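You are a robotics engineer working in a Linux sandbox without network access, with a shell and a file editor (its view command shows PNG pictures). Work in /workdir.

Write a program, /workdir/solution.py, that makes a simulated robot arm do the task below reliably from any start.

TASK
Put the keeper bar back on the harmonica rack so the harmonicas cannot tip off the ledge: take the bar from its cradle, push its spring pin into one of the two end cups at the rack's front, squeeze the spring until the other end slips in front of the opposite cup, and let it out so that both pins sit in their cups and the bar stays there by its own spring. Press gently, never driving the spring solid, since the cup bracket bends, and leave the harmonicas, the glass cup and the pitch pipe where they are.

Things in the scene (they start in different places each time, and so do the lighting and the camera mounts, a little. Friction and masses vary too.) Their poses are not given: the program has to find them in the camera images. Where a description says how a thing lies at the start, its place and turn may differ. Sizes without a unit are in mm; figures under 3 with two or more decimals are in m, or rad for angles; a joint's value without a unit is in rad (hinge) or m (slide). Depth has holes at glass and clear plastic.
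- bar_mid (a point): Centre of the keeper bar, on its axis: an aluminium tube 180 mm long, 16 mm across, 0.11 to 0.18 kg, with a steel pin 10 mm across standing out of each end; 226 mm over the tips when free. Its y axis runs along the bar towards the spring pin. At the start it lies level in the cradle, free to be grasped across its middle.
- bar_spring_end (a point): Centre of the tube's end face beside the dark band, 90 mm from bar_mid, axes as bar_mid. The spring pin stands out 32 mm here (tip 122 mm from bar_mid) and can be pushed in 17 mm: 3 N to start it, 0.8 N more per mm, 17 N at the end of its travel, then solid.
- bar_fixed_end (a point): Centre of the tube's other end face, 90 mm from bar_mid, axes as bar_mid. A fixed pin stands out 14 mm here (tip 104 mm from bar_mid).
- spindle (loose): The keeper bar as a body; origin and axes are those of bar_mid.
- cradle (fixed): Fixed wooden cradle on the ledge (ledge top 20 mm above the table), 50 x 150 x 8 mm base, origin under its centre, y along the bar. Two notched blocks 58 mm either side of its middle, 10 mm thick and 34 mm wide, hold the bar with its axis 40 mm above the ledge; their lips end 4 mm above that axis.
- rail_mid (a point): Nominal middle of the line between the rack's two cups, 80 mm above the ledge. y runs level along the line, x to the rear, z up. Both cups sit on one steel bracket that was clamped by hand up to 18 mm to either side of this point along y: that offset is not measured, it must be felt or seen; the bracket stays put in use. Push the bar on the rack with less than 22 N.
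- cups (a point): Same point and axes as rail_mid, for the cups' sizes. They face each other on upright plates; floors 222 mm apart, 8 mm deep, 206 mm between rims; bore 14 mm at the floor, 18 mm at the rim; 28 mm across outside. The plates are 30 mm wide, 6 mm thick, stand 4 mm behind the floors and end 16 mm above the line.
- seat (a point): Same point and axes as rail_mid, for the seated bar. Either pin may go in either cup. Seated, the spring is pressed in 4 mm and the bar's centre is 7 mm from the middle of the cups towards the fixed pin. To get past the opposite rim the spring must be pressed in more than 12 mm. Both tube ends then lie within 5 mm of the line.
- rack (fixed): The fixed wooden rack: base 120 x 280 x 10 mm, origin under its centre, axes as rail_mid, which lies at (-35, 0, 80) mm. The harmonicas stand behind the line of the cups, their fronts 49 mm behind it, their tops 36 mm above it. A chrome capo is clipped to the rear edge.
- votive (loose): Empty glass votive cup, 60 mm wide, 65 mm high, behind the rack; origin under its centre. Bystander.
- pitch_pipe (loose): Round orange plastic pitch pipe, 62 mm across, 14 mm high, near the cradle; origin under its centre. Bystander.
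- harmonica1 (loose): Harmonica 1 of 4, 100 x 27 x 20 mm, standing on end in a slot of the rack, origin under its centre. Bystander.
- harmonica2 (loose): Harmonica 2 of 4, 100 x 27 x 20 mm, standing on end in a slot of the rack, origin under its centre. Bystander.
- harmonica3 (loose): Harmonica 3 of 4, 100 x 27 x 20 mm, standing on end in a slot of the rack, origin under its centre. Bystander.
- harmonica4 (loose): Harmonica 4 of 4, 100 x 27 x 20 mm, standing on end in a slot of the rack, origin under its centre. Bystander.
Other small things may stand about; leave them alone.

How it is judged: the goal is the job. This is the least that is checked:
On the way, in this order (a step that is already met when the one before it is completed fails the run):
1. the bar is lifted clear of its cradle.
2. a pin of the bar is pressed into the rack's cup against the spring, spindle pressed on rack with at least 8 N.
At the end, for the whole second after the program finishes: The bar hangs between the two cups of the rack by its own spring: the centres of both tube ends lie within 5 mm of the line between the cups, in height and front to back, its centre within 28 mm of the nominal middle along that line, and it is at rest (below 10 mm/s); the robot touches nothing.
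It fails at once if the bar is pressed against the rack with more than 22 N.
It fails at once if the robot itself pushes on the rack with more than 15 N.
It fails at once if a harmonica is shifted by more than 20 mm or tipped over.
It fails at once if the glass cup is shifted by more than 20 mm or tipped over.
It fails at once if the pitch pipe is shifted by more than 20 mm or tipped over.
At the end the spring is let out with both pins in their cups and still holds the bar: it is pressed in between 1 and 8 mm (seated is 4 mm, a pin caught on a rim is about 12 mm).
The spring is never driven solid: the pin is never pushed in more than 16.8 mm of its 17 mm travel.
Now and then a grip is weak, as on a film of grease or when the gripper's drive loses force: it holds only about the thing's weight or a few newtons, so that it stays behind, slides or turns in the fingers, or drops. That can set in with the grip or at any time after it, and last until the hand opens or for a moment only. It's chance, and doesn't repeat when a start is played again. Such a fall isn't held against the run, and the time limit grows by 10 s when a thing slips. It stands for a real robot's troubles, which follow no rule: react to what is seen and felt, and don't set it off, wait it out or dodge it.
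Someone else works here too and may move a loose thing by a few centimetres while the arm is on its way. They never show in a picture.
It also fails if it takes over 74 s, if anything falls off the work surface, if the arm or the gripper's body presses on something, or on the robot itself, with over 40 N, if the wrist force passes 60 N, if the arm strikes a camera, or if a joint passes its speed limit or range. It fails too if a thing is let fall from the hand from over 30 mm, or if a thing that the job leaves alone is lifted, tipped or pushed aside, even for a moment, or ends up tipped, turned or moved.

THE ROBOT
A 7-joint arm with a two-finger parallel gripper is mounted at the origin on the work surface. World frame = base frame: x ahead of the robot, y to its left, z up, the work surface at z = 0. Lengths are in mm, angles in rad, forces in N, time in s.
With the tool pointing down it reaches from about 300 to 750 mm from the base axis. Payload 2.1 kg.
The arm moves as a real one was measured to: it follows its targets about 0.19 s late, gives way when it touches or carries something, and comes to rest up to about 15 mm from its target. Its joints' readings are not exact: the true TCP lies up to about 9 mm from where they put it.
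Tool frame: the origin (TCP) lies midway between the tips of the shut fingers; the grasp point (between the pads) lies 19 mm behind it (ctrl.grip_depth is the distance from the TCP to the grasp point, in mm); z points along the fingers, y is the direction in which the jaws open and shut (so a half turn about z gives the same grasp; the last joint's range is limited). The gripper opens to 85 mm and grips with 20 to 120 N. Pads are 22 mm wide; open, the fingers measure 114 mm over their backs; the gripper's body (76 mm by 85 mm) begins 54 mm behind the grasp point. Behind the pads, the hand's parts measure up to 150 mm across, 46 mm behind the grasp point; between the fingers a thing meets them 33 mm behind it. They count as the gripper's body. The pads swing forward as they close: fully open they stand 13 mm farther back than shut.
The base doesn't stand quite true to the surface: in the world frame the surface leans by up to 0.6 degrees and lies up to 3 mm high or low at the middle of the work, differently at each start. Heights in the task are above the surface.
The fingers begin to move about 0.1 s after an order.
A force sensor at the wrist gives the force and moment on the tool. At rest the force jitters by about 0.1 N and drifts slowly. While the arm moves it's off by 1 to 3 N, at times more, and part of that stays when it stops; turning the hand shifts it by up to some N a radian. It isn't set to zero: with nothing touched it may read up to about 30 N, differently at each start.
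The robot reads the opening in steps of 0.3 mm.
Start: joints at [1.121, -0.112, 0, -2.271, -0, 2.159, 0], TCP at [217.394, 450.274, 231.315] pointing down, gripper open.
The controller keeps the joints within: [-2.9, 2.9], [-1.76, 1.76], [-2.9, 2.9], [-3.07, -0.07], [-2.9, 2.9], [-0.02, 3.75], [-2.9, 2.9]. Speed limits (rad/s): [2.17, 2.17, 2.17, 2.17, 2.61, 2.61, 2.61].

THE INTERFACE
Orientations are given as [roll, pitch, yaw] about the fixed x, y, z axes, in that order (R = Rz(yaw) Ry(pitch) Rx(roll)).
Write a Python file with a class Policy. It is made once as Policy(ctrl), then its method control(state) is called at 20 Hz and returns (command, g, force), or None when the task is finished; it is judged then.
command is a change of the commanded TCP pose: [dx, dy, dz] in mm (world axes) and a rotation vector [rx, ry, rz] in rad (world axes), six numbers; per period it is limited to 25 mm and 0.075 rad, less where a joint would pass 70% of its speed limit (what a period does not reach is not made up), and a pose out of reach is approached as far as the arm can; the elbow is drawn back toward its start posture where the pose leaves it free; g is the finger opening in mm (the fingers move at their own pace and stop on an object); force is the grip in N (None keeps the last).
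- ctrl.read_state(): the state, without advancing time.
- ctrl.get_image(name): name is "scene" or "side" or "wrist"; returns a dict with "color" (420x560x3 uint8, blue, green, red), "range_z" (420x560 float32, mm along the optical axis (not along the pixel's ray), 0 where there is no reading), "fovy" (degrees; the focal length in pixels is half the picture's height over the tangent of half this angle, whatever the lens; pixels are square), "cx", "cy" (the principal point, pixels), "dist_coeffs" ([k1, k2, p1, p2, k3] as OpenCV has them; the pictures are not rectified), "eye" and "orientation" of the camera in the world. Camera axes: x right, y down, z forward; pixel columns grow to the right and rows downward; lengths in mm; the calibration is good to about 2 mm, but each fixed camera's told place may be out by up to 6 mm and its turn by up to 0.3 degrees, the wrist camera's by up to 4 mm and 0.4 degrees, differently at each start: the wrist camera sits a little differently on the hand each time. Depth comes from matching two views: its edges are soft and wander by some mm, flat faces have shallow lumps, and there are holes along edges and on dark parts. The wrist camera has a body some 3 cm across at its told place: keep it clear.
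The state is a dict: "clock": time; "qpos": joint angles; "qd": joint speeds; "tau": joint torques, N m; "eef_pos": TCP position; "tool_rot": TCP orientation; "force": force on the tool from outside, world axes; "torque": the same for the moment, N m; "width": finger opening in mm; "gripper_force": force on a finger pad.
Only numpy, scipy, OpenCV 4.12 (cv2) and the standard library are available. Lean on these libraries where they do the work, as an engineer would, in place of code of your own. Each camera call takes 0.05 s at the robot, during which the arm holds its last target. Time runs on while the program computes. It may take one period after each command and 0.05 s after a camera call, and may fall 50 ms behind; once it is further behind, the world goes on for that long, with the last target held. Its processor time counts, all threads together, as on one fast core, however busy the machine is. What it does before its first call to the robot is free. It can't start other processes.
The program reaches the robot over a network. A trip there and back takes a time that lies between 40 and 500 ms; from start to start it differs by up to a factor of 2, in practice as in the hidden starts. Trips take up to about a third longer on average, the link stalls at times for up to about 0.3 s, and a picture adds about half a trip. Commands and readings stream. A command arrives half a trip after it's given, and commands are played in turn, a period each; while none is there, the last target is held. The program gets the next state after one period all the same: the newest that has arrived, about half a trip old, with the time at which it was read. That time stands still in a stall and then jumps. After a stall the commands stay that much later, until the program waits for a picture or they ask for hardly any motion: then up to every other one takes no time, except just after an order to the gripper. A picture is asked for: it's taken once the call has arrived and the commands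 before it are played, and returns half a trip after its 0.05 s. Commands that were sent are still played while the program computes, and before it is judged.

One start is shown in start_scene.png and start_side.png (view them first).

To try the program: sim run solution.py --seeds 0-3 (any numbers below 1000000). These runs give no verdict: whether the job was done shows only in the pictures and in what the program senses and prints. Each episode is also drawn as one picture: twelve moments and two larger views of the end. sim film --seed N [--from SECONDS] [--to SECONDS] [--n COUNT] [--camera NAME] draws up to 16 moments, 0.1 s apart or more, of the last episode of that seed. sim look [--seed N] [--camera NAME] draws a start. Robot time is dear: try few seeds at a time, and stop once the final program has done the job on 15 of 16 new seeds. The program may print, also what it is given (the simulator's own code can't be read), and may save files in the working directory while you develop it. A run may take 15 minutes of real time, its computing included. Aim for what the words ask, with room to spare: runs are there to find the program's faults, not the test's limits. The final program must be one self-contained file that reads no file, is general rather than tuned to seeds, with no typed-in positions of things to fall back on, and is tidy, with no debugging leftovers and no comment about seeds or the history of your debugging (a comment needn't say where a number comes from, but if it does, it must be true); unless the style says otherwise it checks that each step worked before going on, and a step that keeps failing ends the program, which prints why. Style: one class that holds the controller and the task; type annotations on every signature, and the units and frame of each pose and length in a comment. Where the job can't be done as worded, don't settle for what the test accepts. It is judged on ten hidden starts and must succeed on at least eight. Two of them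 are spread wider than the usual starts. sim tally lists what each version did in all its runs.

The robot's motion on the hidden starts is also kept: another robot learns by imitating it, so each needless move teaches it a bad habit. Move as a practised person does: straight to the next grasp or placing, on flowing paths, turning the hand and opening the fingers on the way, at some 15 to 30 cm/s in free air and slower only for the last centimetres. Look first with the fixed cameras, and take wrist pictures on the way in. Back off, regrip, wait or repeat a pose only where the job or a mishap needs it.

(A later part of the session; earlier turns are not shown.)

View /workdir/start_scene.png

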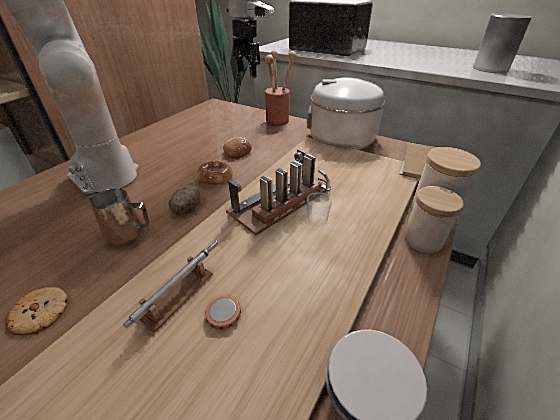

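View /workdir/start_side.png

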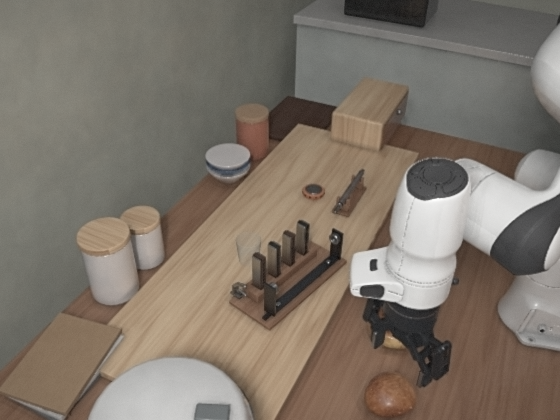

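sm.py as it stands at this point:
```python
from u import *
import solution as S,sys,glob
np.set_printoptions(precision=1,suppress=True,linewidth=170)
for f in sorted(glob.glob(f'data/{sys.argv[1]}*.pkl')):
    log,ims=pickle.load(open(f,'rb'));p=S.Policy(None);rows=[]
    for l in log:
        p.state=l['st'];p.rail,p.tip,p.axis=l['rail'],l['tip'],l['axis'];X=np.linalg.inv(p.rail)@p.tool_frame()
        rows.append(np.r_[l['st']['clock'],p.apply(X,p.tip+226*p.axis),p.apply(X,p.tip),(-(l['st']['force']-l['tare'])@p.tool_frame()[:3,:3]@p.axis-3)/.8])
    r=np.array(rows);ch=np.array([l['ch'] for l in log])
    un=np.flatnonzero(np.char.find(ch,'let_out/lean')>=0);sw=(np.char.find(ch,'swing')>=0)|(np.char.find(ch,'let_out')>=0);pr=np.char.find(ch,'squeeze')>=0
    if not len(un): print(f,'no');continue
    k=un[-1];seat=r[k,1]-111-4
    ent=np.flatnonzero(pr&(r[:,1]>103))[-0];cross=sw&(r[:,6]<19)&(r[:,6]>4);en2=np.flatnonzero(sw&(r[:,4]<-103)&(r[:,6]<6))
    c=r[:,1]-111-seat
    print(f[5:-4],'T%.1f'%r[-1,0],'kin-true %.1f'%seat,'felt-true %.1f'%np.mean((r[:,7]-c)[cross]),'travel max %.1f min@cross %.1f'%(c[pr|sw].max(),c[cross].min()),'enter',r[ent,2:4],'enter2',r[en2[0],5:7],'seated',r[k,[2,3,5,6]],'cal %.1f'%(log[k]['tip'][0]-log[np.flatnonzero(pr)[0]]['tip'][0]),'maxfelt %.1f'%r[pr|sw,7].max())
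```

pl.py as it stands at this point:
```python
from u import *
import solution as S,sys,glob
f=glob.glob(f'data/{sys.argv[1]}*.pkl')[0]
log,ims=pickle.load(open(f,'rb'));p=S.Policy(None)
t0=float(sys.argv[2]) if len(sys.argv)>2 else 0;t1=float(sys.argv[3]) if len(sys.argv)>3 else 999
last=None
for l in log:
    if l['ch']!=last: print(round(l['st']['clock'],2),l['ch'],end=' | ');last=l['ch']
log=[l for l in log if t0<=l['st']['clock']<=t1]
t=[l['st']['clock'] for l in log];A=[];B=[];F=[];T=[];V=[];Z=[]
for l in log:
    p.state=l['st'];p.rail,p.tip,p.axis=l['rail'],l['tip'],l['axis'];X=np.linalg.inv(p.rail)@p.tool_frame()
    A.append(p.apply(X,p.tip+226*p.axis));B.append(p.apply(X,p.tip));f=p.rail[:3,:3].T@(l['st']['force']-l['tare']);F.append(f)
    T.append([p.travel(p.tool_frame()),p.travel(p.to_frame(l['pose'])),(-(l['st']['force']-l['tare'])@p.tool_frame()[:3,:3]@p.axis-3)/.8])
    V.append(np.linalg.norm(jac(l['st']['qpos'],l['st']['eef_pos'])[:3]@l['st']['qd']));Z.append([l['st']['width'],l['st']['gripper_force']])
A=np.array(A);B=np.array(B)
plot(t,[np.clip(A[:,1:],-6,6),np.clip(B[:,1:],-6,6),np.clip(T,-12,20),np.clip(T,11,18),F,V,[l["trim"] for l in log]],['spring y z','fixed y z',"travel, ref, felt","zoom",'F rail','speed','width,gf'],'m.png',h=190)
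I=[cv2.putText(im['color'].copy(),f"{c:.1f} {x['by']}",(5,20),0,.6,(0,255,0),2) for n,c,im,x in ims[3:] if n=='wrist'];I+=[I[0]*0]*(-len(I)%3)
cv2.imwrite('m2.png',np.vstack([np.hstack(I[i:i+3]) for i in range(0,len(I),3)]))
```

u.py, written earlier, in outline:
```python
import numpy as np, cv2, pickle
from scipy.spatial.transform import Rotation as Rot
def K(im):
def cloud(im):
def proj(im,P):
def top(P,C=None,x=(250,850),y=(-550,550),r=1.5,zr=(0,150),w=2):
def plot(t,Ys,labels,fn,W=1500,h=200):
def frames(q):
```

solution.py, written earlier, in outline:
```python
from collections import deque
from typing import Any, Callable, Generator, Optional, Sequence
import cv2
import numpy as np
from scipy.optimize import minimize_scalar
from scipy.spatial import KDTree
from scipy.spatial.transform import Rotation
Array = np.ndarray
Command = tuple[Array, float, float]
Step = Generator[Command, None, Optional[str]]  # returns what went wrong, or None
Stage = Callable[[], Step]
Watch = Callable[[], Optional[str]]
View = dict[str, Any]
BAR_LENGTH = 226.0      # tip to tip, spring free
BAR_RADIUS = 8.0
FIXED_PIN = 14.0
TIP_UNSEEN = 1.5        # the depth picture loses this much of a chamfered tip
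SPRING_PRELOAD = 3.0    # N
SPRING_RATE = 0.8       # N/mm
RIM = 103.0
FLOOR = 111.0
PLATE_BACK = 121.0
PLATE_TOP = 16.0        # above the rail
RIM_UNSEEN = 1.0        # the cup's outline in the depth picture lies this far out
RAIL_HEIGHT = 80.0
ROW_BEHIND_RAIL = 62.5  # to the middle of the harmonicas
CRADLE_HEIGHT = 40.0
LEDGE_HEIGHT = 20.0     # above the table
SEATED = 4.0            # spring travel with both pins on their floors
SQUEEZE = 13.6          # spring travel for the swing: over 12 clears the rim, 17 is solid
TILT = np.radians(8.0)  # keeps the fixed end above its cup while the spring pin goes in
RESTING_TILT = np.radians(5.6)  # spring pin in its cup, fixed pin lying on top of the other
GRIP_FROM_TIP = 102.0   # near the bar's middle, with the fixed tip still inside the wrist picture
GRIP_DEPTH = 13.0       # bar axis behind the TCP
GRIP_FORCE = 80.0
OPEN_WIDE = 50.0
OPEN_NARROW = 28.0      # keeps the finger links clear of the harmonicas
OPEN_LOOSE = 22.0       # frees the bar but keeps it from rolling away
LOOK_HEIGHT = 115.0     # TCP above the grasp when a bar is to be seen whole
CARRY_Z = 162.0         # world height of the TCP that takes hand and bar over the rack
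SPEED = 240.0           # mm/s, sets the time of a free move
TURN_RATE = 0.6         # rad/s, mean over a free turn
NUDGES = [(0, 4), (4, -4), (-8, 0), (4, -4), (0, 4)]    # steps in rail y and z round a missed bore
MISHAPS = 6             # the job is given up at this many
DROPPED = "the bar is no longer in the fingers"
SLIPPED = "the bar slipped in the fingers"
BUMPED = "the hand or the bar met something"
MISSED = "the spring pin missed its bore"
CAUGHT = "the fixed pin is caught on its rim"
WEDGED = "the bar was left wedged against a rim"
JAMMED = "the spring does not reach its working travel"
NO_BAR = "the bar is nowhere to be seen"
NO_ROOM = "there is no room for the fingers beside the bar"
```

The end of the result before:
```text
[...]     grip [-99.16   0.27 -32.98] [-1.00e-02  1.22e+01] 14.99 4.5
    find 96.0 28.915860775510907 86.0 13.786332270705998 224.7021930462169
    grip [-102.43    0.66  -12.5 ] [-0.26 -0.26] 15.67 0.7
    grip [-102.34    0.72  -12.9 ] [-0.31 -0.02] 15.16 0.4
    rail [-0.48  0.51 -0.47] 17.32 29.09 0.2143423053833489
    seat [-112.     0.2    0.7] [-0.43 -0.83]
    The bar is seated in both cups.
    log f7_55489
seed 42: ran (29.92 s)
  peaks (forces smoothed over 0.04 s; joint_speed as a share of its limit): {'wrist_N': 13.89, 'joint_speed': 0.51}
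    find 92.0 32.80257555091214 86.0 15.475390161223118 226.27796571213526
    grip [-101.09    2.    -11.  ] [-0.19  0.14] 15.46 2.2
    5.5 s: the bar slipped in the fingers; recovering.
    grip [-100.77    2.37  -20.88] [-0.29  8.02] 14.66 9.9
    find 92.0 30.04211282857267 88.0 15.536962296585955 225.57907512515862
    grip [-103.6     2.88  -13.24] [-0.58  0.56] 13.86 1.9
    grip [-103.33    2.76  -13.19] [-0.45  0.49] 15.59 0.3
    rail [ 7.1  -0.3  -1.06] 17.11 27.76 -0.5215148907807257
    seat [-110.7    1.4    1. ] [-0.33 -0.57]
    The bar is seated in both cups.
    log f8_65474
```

```bash
cd /workdir; python3 sm.py 'f[125678]_'; python3 pl.py f7_ 10 25
```

View /workdir/m.png

View /workdir/m2.png

```text
f1_80801 T31.3 kin-true 0.1 felt-true -0.4 travel max 14.6 min@cross 13.7 enter [-0.8  0. ] enter2 [-0.  -0.4] seated [ 0.4 -2.4  0.3 -2.1] cal 1.5 maxfelt 14.5
f2_73653 T23.0 kin-true 0.3 felt-true -0.2 travel max 14.1 min@cross 13.9 enter [-0.2  0.1] enter2 [0.2 0.4] seated [0.3 0.1 0.5 0.4] cal -27.1 maxfelt 14.5
f5_78456 T24.7 kin-true 0.4 felt-true -0.3 travel max 16.0 min@cross 13.6 enter [0.3 0.5] enter2 [ 0.1 -1.1] seated [ 0.2 -0.6 -0.1 -1.4] cal 2.7 maxfelt 15.5
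f6_89044 T23.5 kin-true 0.9 felt-true -0.1 travel max 14.8 min@cross 13.7 enter [ 1.2 -1.1] enter2 [ 0.3 -0.5] seated [ 0.4 -0.5  0.6 -0.3] cal 2.8 maxfelt 15.4
f7_55489 T42.4 kin-true -0.7 felt-true -0.9 travel max 15.0 min@cross 14.4 enter [-0.6 -0.3] enter2 [-0.5 -1.7] seated [-0.5 -0.8 -0.3 -0.6] cal 1.6 maxfelt 14.2
f8_65474 T28.3 kin-true -0.3 felt-true -0.3 travel max 14.0 min@cross 13.5 enter [-0.6 -0.1] enter2 [-0.  -0.7] seated [ 0.3 -0.5  0.5 -0.6] cal -0.1 maxfelt 13.8
0.0 pick_up/seek_bar/go_over/glide | 4.21 pick_up/grasp/glide | 5.63 pick_up/grasp/settle | 5.86 pick_up/grasp/grip | 6.31 pick_up/grasp | 6.52 carry_to_rack/carry_to_rack/go_over/glide | 9.12 lower_to_cup/glide | 10.71 squeeze/settle | 10.87 squeeze/glide | 12.12 recover/regrip_on_rack | 12.62 recover/regrip_on_rack/glide | 13.82 recover/regrip_on_rack/settle | 14.08 recover/regrip_on_rack/release | 14.32 recover/regrip_on_rack/settle | 14.48 recover/regrip_on_rack/grip | 14.73 recover/regrip_on_rack/glide | 15.57 squeeze/settle | 17.07 squeeze/glide | 17.12 recover/release | 17.52 pick_up/seek_bar/go_over/glide | 19.97 pick_up/grasp/glide | 21.26 pick_up/grasp/settle | 21.4 pick_up/grasp/grip | 21.71 pick_up/grasp | 21.84 carry_to_rack/carry_to_rack/go_over/glide | 22.99 recover/put_back/go_over/glide | 25.68 recover/put_back/glide | 27.09 recover/put_back/settle | 27.69 recover/put_back/release | 28.24 pick_up/seek_bar/go_over/glide | 29.29 pick_up/grasp/glide | 30.81 pick_up/grasp/settle | 30.96 pick_up/grasp/grip | 31.41 pick_up/grasp | 31.59 carry_to_rack/carry_to_rack/go_over/glide | 34.19 lower_to_cup/glide | 35.78 squeeze/settle | 35.93 squeeze/glide | 37.53 swing_down/glide | 39.43 swing_down/settle | 39.58 let_out/glide | 40.58 let_out/lean | 40.98 let_go/release | 41.43 let_go/glide | 42.43  |
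```

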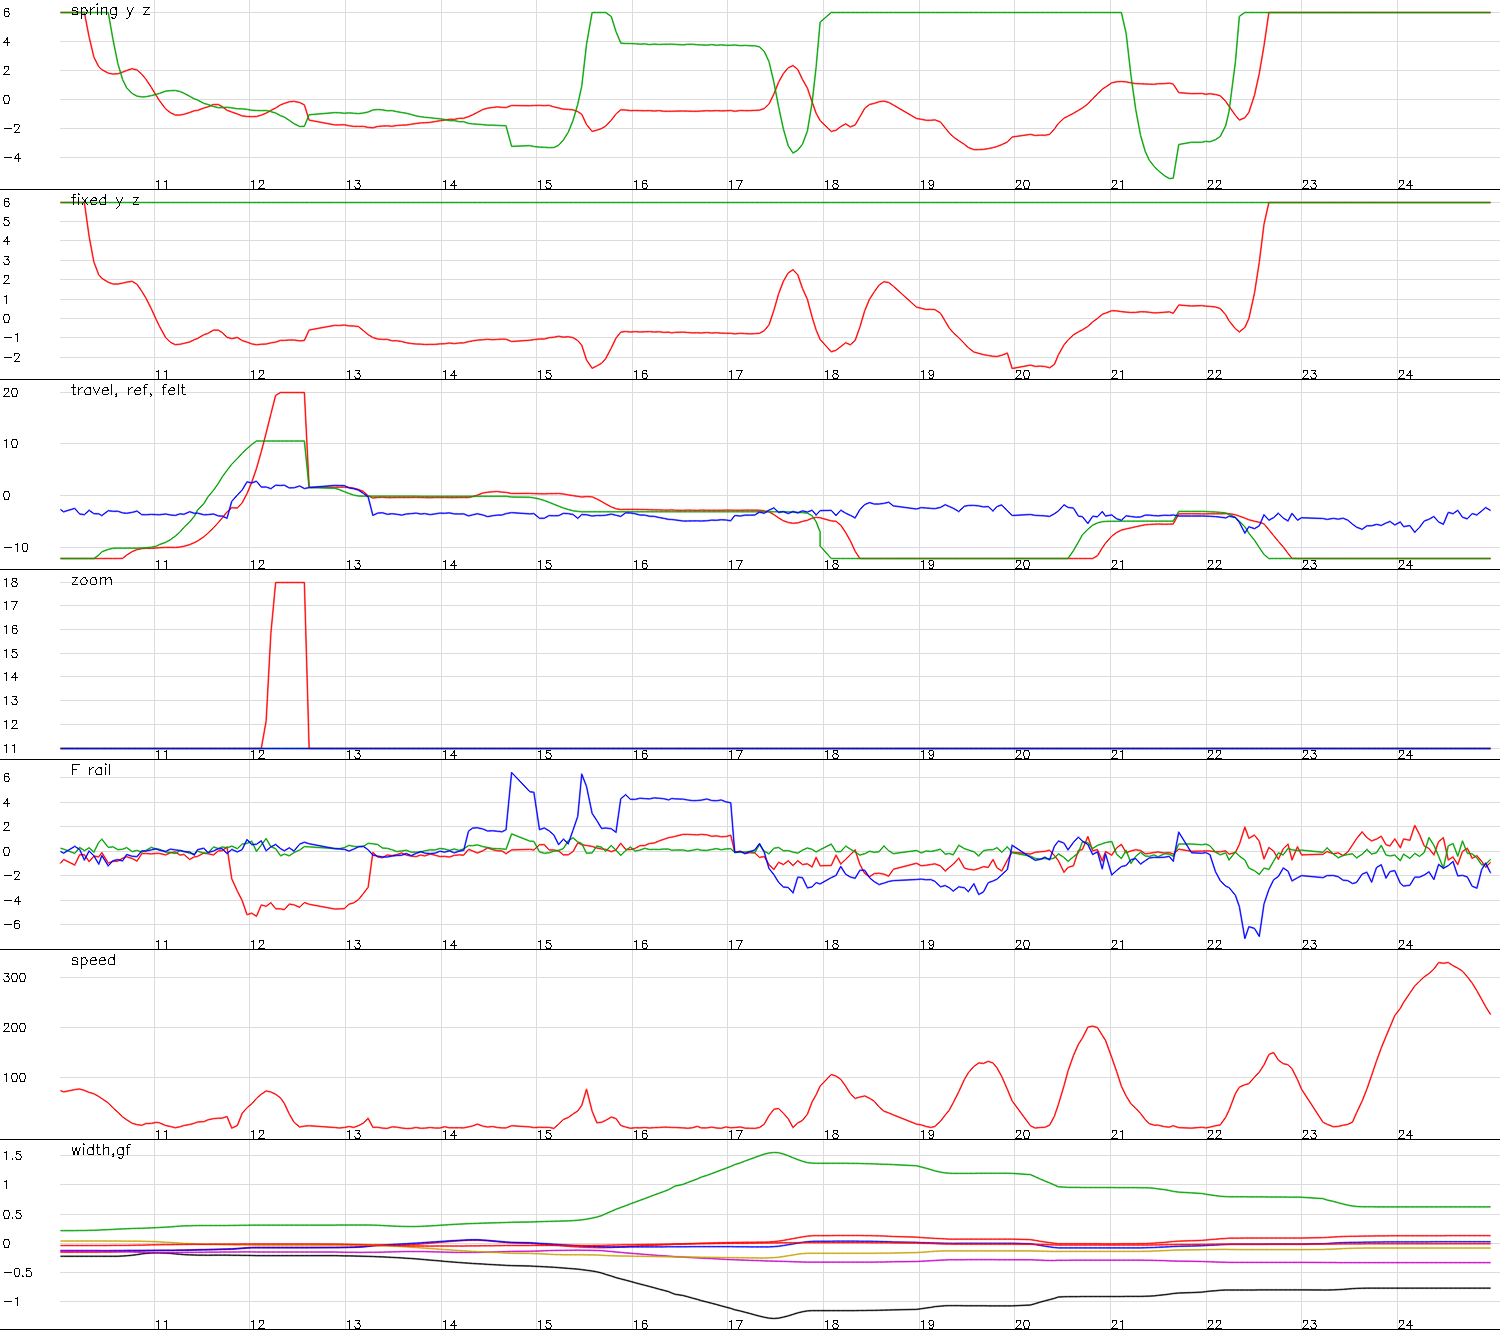

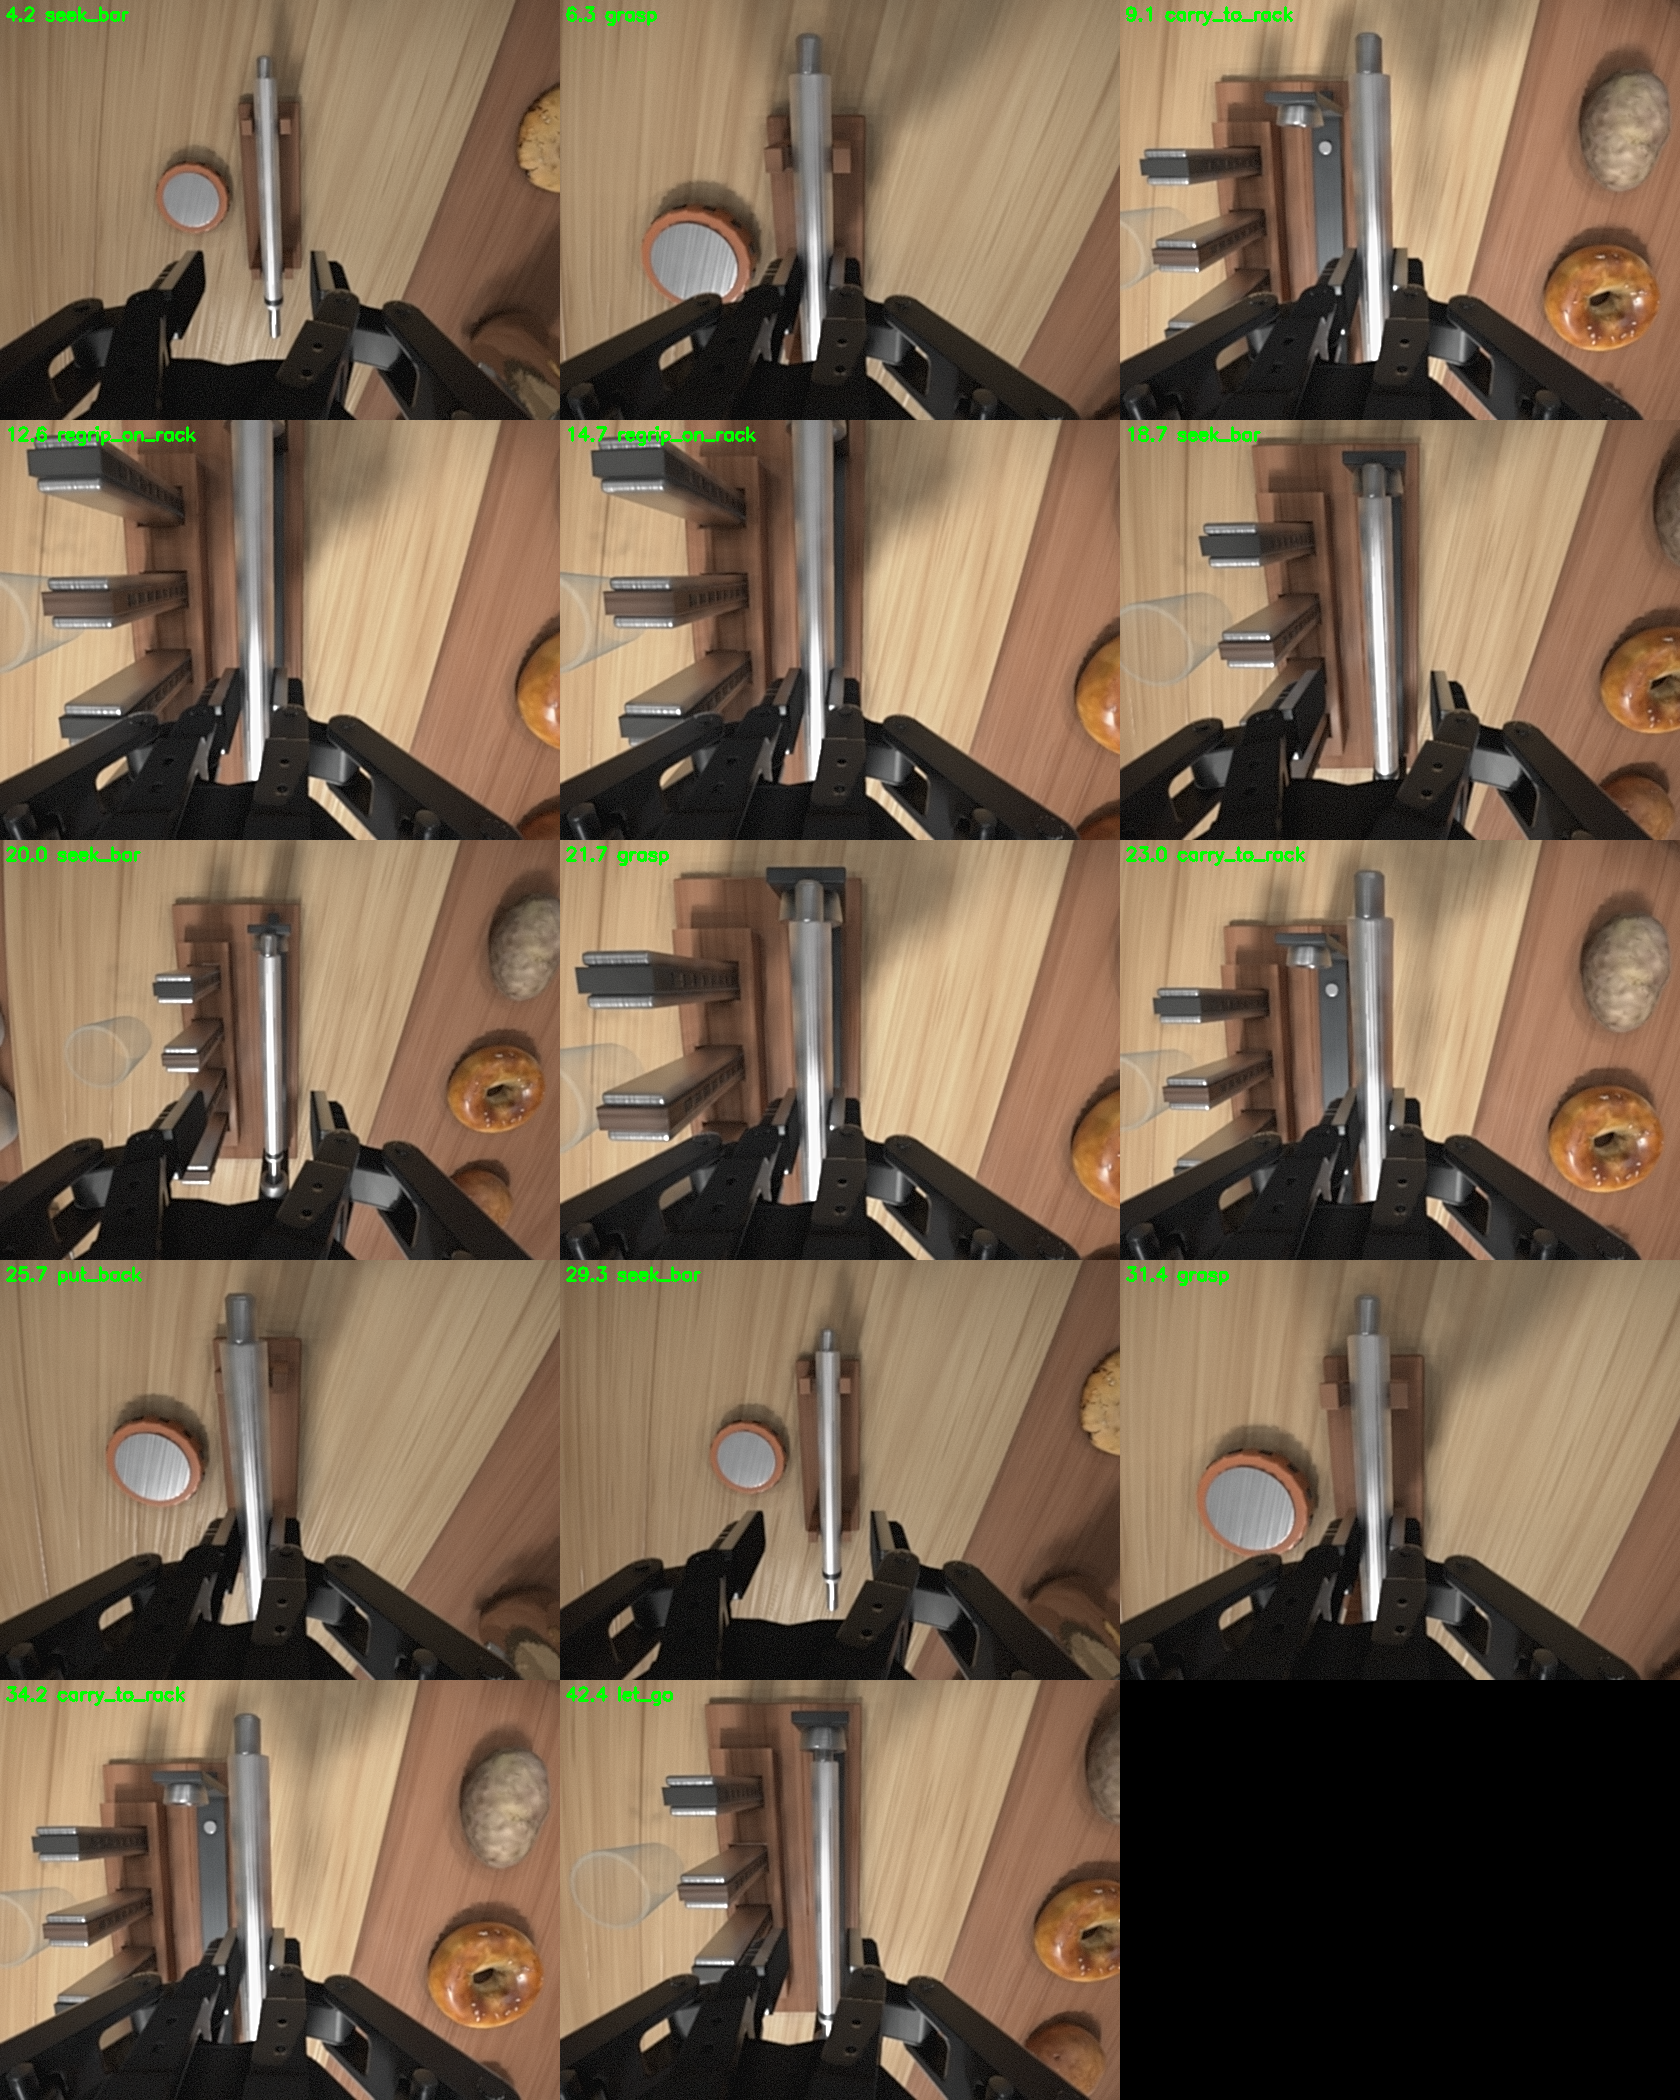

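```bash
cd /workdir; cat > t8.py <<'E'
from u import *
import solution as S,sys,glob,time
np.set_printoptions(precision=1,suppress=True,linewidth=170)
class C:
    def get_image(s,n):return s.im
T=[]
for f in sorted(glob.glob(f'data/{sys.argv[1]}*.pkl')):
    log,ims=pickle.load(open(f,'rb'));c=C();p=S.Policy(c)
    h=[x for x in ims if x[3]['by']=='carry_to_rack'];g=[x for x in ims if x[3]['by']=='let_go']
    if not g: continue
    rail=[l['rail'] for l in log if 'lower_to' in l['ch']][-1];o=[];t=[]
    for n,tt,im,x in(h[-1],g[-1]):
        c.im=im;v=p.look('wrist');P=p.apply(np.linalg.inv(rail),v['points'].reshape(-1,3));x,y,z=P.T
        tp=P[(abs(x+112)<20)&(abs(y)<25)&(abs(z-15)<4)];b,r=np.percentile(tp[:,0],[.5,99.5]);pl=tp[tp[:,0]<b+7]
        o.append(np.r_[b+121,r+103,np.percentile(pl[:,1],[1.5,98.5])+[15,-15],np.median(pl[:,2])-16]);t.append(top(P[(z>0)&(z<22)],x=(-135,-90),y=(-22,22),r=.25,zr=(0,20),w=2))
    T.append(np.vstack(t))
    print(f[5:-4],*o,'eye',p.apply(np.linalg.inv(rail),h[-1][2]['eye']))
T=T[-10:];cv2.imwrite('m.png',np.hstack(T))
E
python3 t8.py '[def]'
```

View /workdir/m.png

```text
d_56854 [-1.  -1.   1.5 -1.5 -0. ] [-0.1 -0.7  2.2 -0.9 -0.2] eye [-77.6 -16.2 203.5]
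d_57844 [-0.4 -1.6  1.  -1.1 -0. ] [ 0.6  0.3  1.1 -1.   0.5] eye [-87.9 -25.9 209.6]
d_63707 [-0.8 -1.2  1.4 -1.4 -0. ] [-0.4 -0.2  2.7 -0.1 -1. ] eye [-75.7 -26.8 206.9]
d_67198 [-0.7 -1.4  1.7 -1.8 -0. ] [-0.1 -0.4  1.8 -1.1  0.2] eye [-87.1 -21.8 201.6]
d_68589 [-0.5 -1.6  1.4 -1.4 -0.1] [ 0.3 -0.2  1.8 -0.9 -0. ] eye [-85.3 -14.8 205.1]
d_71527 [-0.8 -1.2  1.2 -1.2 -0. ] [-0.3 -0.9  1.8 -0.8 -0.3] eye [-83.2 -24.1 202.2]
d_74003 [-0.6 -1.4  1.3 -1.5 -0.1] [-0.5 -0.4  1.  -0.8  0.7] eye [-82.9 -19.9 208.5]
d_74058 [-0.5 -1.2  1.7 -1.6 -0.1] [-0.4 -0.5  1.6 -1.4  0.3] eye [-87.6 -16.2 203.5]
d_77105 [-0.6 -1.3  1.  -1.3 -0.1] [ 0.2 -0.6  2.5 -0.4 -0.2] eye [-77.6 -17.4 209.3]
d_77926 [-0.9 -1.1  1.  -1.  -0. ] [-0.3 -0.7  0.9 -1.1  0.1] eye [-75.  -26.  209.6]
d_91345 [-0.4 -1.6  1.2 -1.2 -0. ] [ 0.7  0.1  1.7 -1.2  0.6] eye [-89.  -25.4 205.4]
e2_88864 [-0.5 -1.4  0.8 -0.8 -0.1] [-2.6 -2.6  1.3 -1.4 -0. ] eye [-78.4  72.  206. ]
e3_82848 [-0.5 -1.2  1.1 -0.5  0. ] [-2.1 -2.2  1.4 -0.6 -0.4] eye [-73.7  70.3 207.3]
e4_60468 [-0.6 -1.5  1.7 -1.4 -0.2] [ 0.6  0.5  1.  -1.6 -0.6] eye [-88.1 -33.5 214.6]
Traceback (most recent call last):
  File "/workdir/t8.py", line 9, in <module>
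    h=[x for x in ims if x[3]['by']=='carry_to_rack'];g=[x for x in ims if x[3]['by']=='let_go']
                         ~^^^
IndexError: tuple index out of range
```

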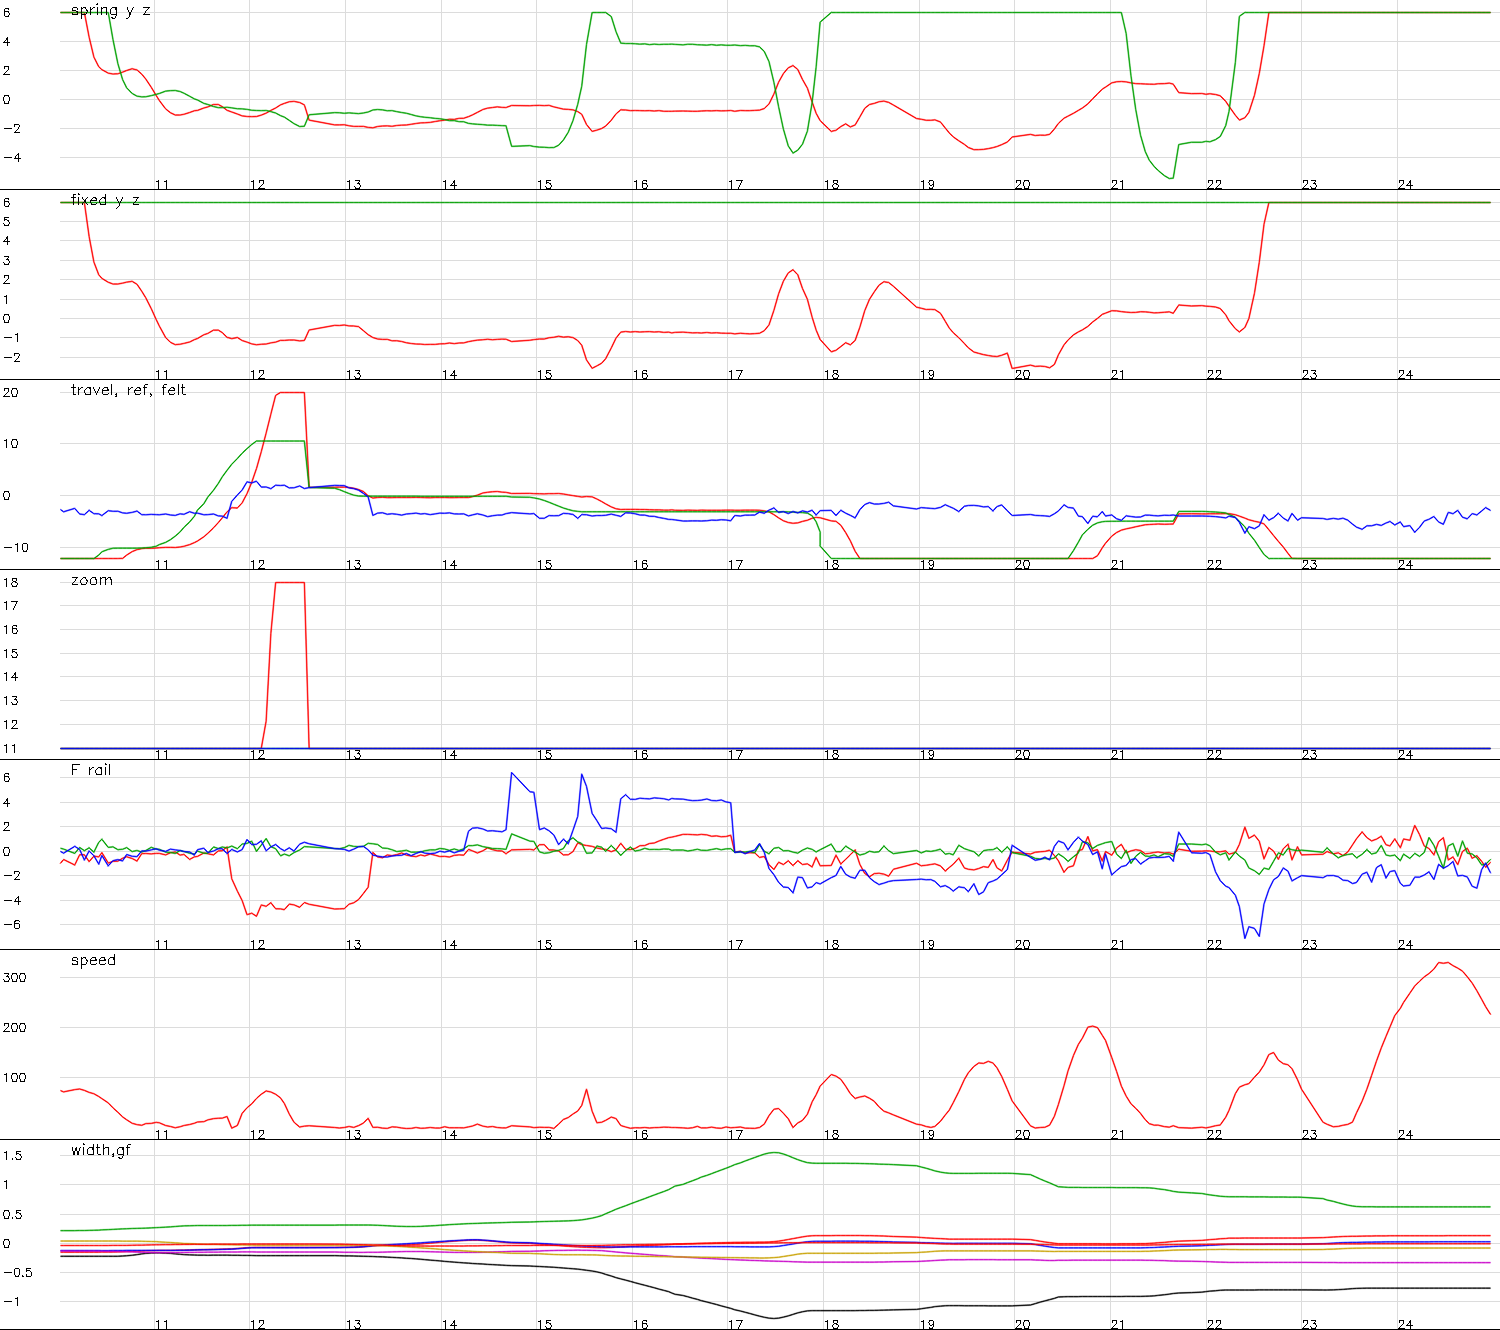

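```bash
cd /workdir; rm m.png; python3 t8.py 'f' ; cat > t9.py <<'E'
from u import *
import glob
o=[]
for f in ['d_68589','d_77105','e2_88864','e3_82848','f5_78456','f6_89044']:
    log,ims=pickle.load(open(f'data/{f}.pkl','rb'));rail=[l['rail'] for l in log if 'lower_to' in l['ch']][-1];col=[]
    for by in('carry_to_rack','let_go'):
        im=[x for x in ims if x[3]['by']==by][-1][2]
        ap=lambda P:np.array(P,float)@rail[:3,:3].T+rail[:3,3]
        c=proj(im,ap([[-113,0,14]]))[0].astype(int)-32;c[1]=max(c[1],0);sl=np.s_[c[1]:c[1]+64,c[0]:c[0]+64]
        I=cv2.resize(cv2.convertScaleAbs(im['color'][sl],alpha=1.5),None,fx=5,fy=5,interpolation=cv2.INTER_CUBIC)
        z=((cloud(im)[0]-rail[:3,3])@rail[:3,:3])[...,2];M=cv2.resize(((z>8)&(z<20))[sl].astype(np.uint8),None,fx=5,fy=5,interpolation=0)
        cv2.drawContours(I,cv2.findContours(M,cv2.RETR_EXTERNAL,cv2.CHAIN_APPROX_NONE)[0],-1,(0,0,255),1)
        cv2.polylines(I,[((proj(im,ap([[-121,-15,16],[-121,15,16],[-115,15,16],[-115,-15,16]]))-c+.5)*5).astype(np.int32)],True,(0,255,0))
        col.append(I)
    o.append(np.vstack(col))
cv2.imwrite('m.png',np.hstack(o))
E
python3 t9.py
```

View /workdir/m.png

```text
f1_80801 [  1.4 -13.4  12.6  -9.8  -5. ] [ -0.4 -14.7   1.6  -3.7  -4.9] eye [-93.   63.6 204. ]
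f2_73653 [-0.8 -1.2  0.6 -0.5 -0. ] [-2.  -2.2  0.6 -2.1 -0.5] eye [-86.4  66.4 206.2]
f3_86309 [-1.2 -1.   0.3 -0.3 -0.1] [-2.3 -2.4  1.2 -1.4  0.6] eye [-82.6  65.5 206.8]
f4_51527 [-0.4 -1.6  0.1 -0.1 -0. ] [-1.4 -1.9  1.3 -1.2 -0.1] eye [-91.5  67.1 206.2]
f5_78456 [-0.7 -1.3  0.6 -0.6 -0. ] [-2.5 -2.5  0.9 -1.1  0.1] eye [-73.2  61.2 209.3]
f6_89044 [-0.7 -1.3  0.3 -0.4 -0. ] [-2.2 -2.4  2.  -0.9 -0. ] eye [-74.4  81.8 214.1]
f7_55489 [-1.1 -1.3  0.5 -0.5 -0. ] [-2.3 -2.3  0.9 -1.8 -0.5] eye [-83.7  66.1 207.3]
f8_65474 [-0.6 -1.5  1.1 -1.1 -0.2] [ 1.1  0.2  1.9 -0.9 -0.5] eye [-90.  -30.  199.3]
```

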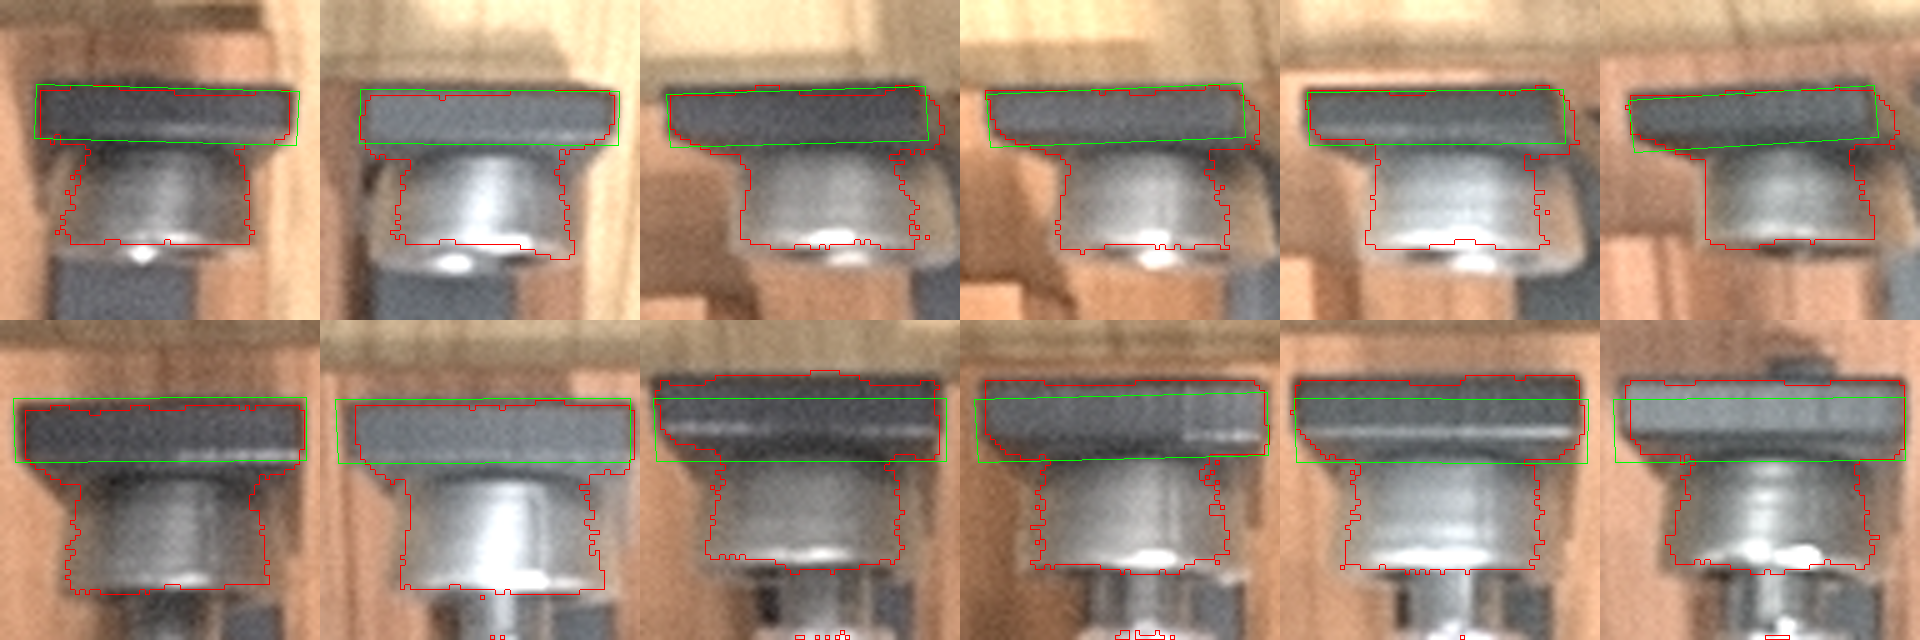

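```bash
cd /workdir; python3 - <<'E'
from u import *
o=[]
for f,a,b in(('f4_51527',4.5,9.2),('f8_65474',4.5,13)):
    log,ims=pickle.load(open(f'data/{f}.pkl','rb'));L=[l for l in log if a<l['st']['clock']<b]
    t=[l['st']['clock'] for l in L]
    plot(t,[[l['st']['force']-L[0]['st']['force'] for l in L],[l['st']['torque']-L[0]['st']['torque'] for l in L],[l['st']['gripper_force'] for l in L],[min(20,l['st']['width']) for l in L],[l['st']['eef_pos']-L[0]['st']['eef_pos'] for l in L]],['F','T','gf','w','p'],'a.png',W=800);o.append(cv2.imread('a.png'))
cv2.imwrite('m.png',np.hstack(o))
E
```

View /workdir/m.png

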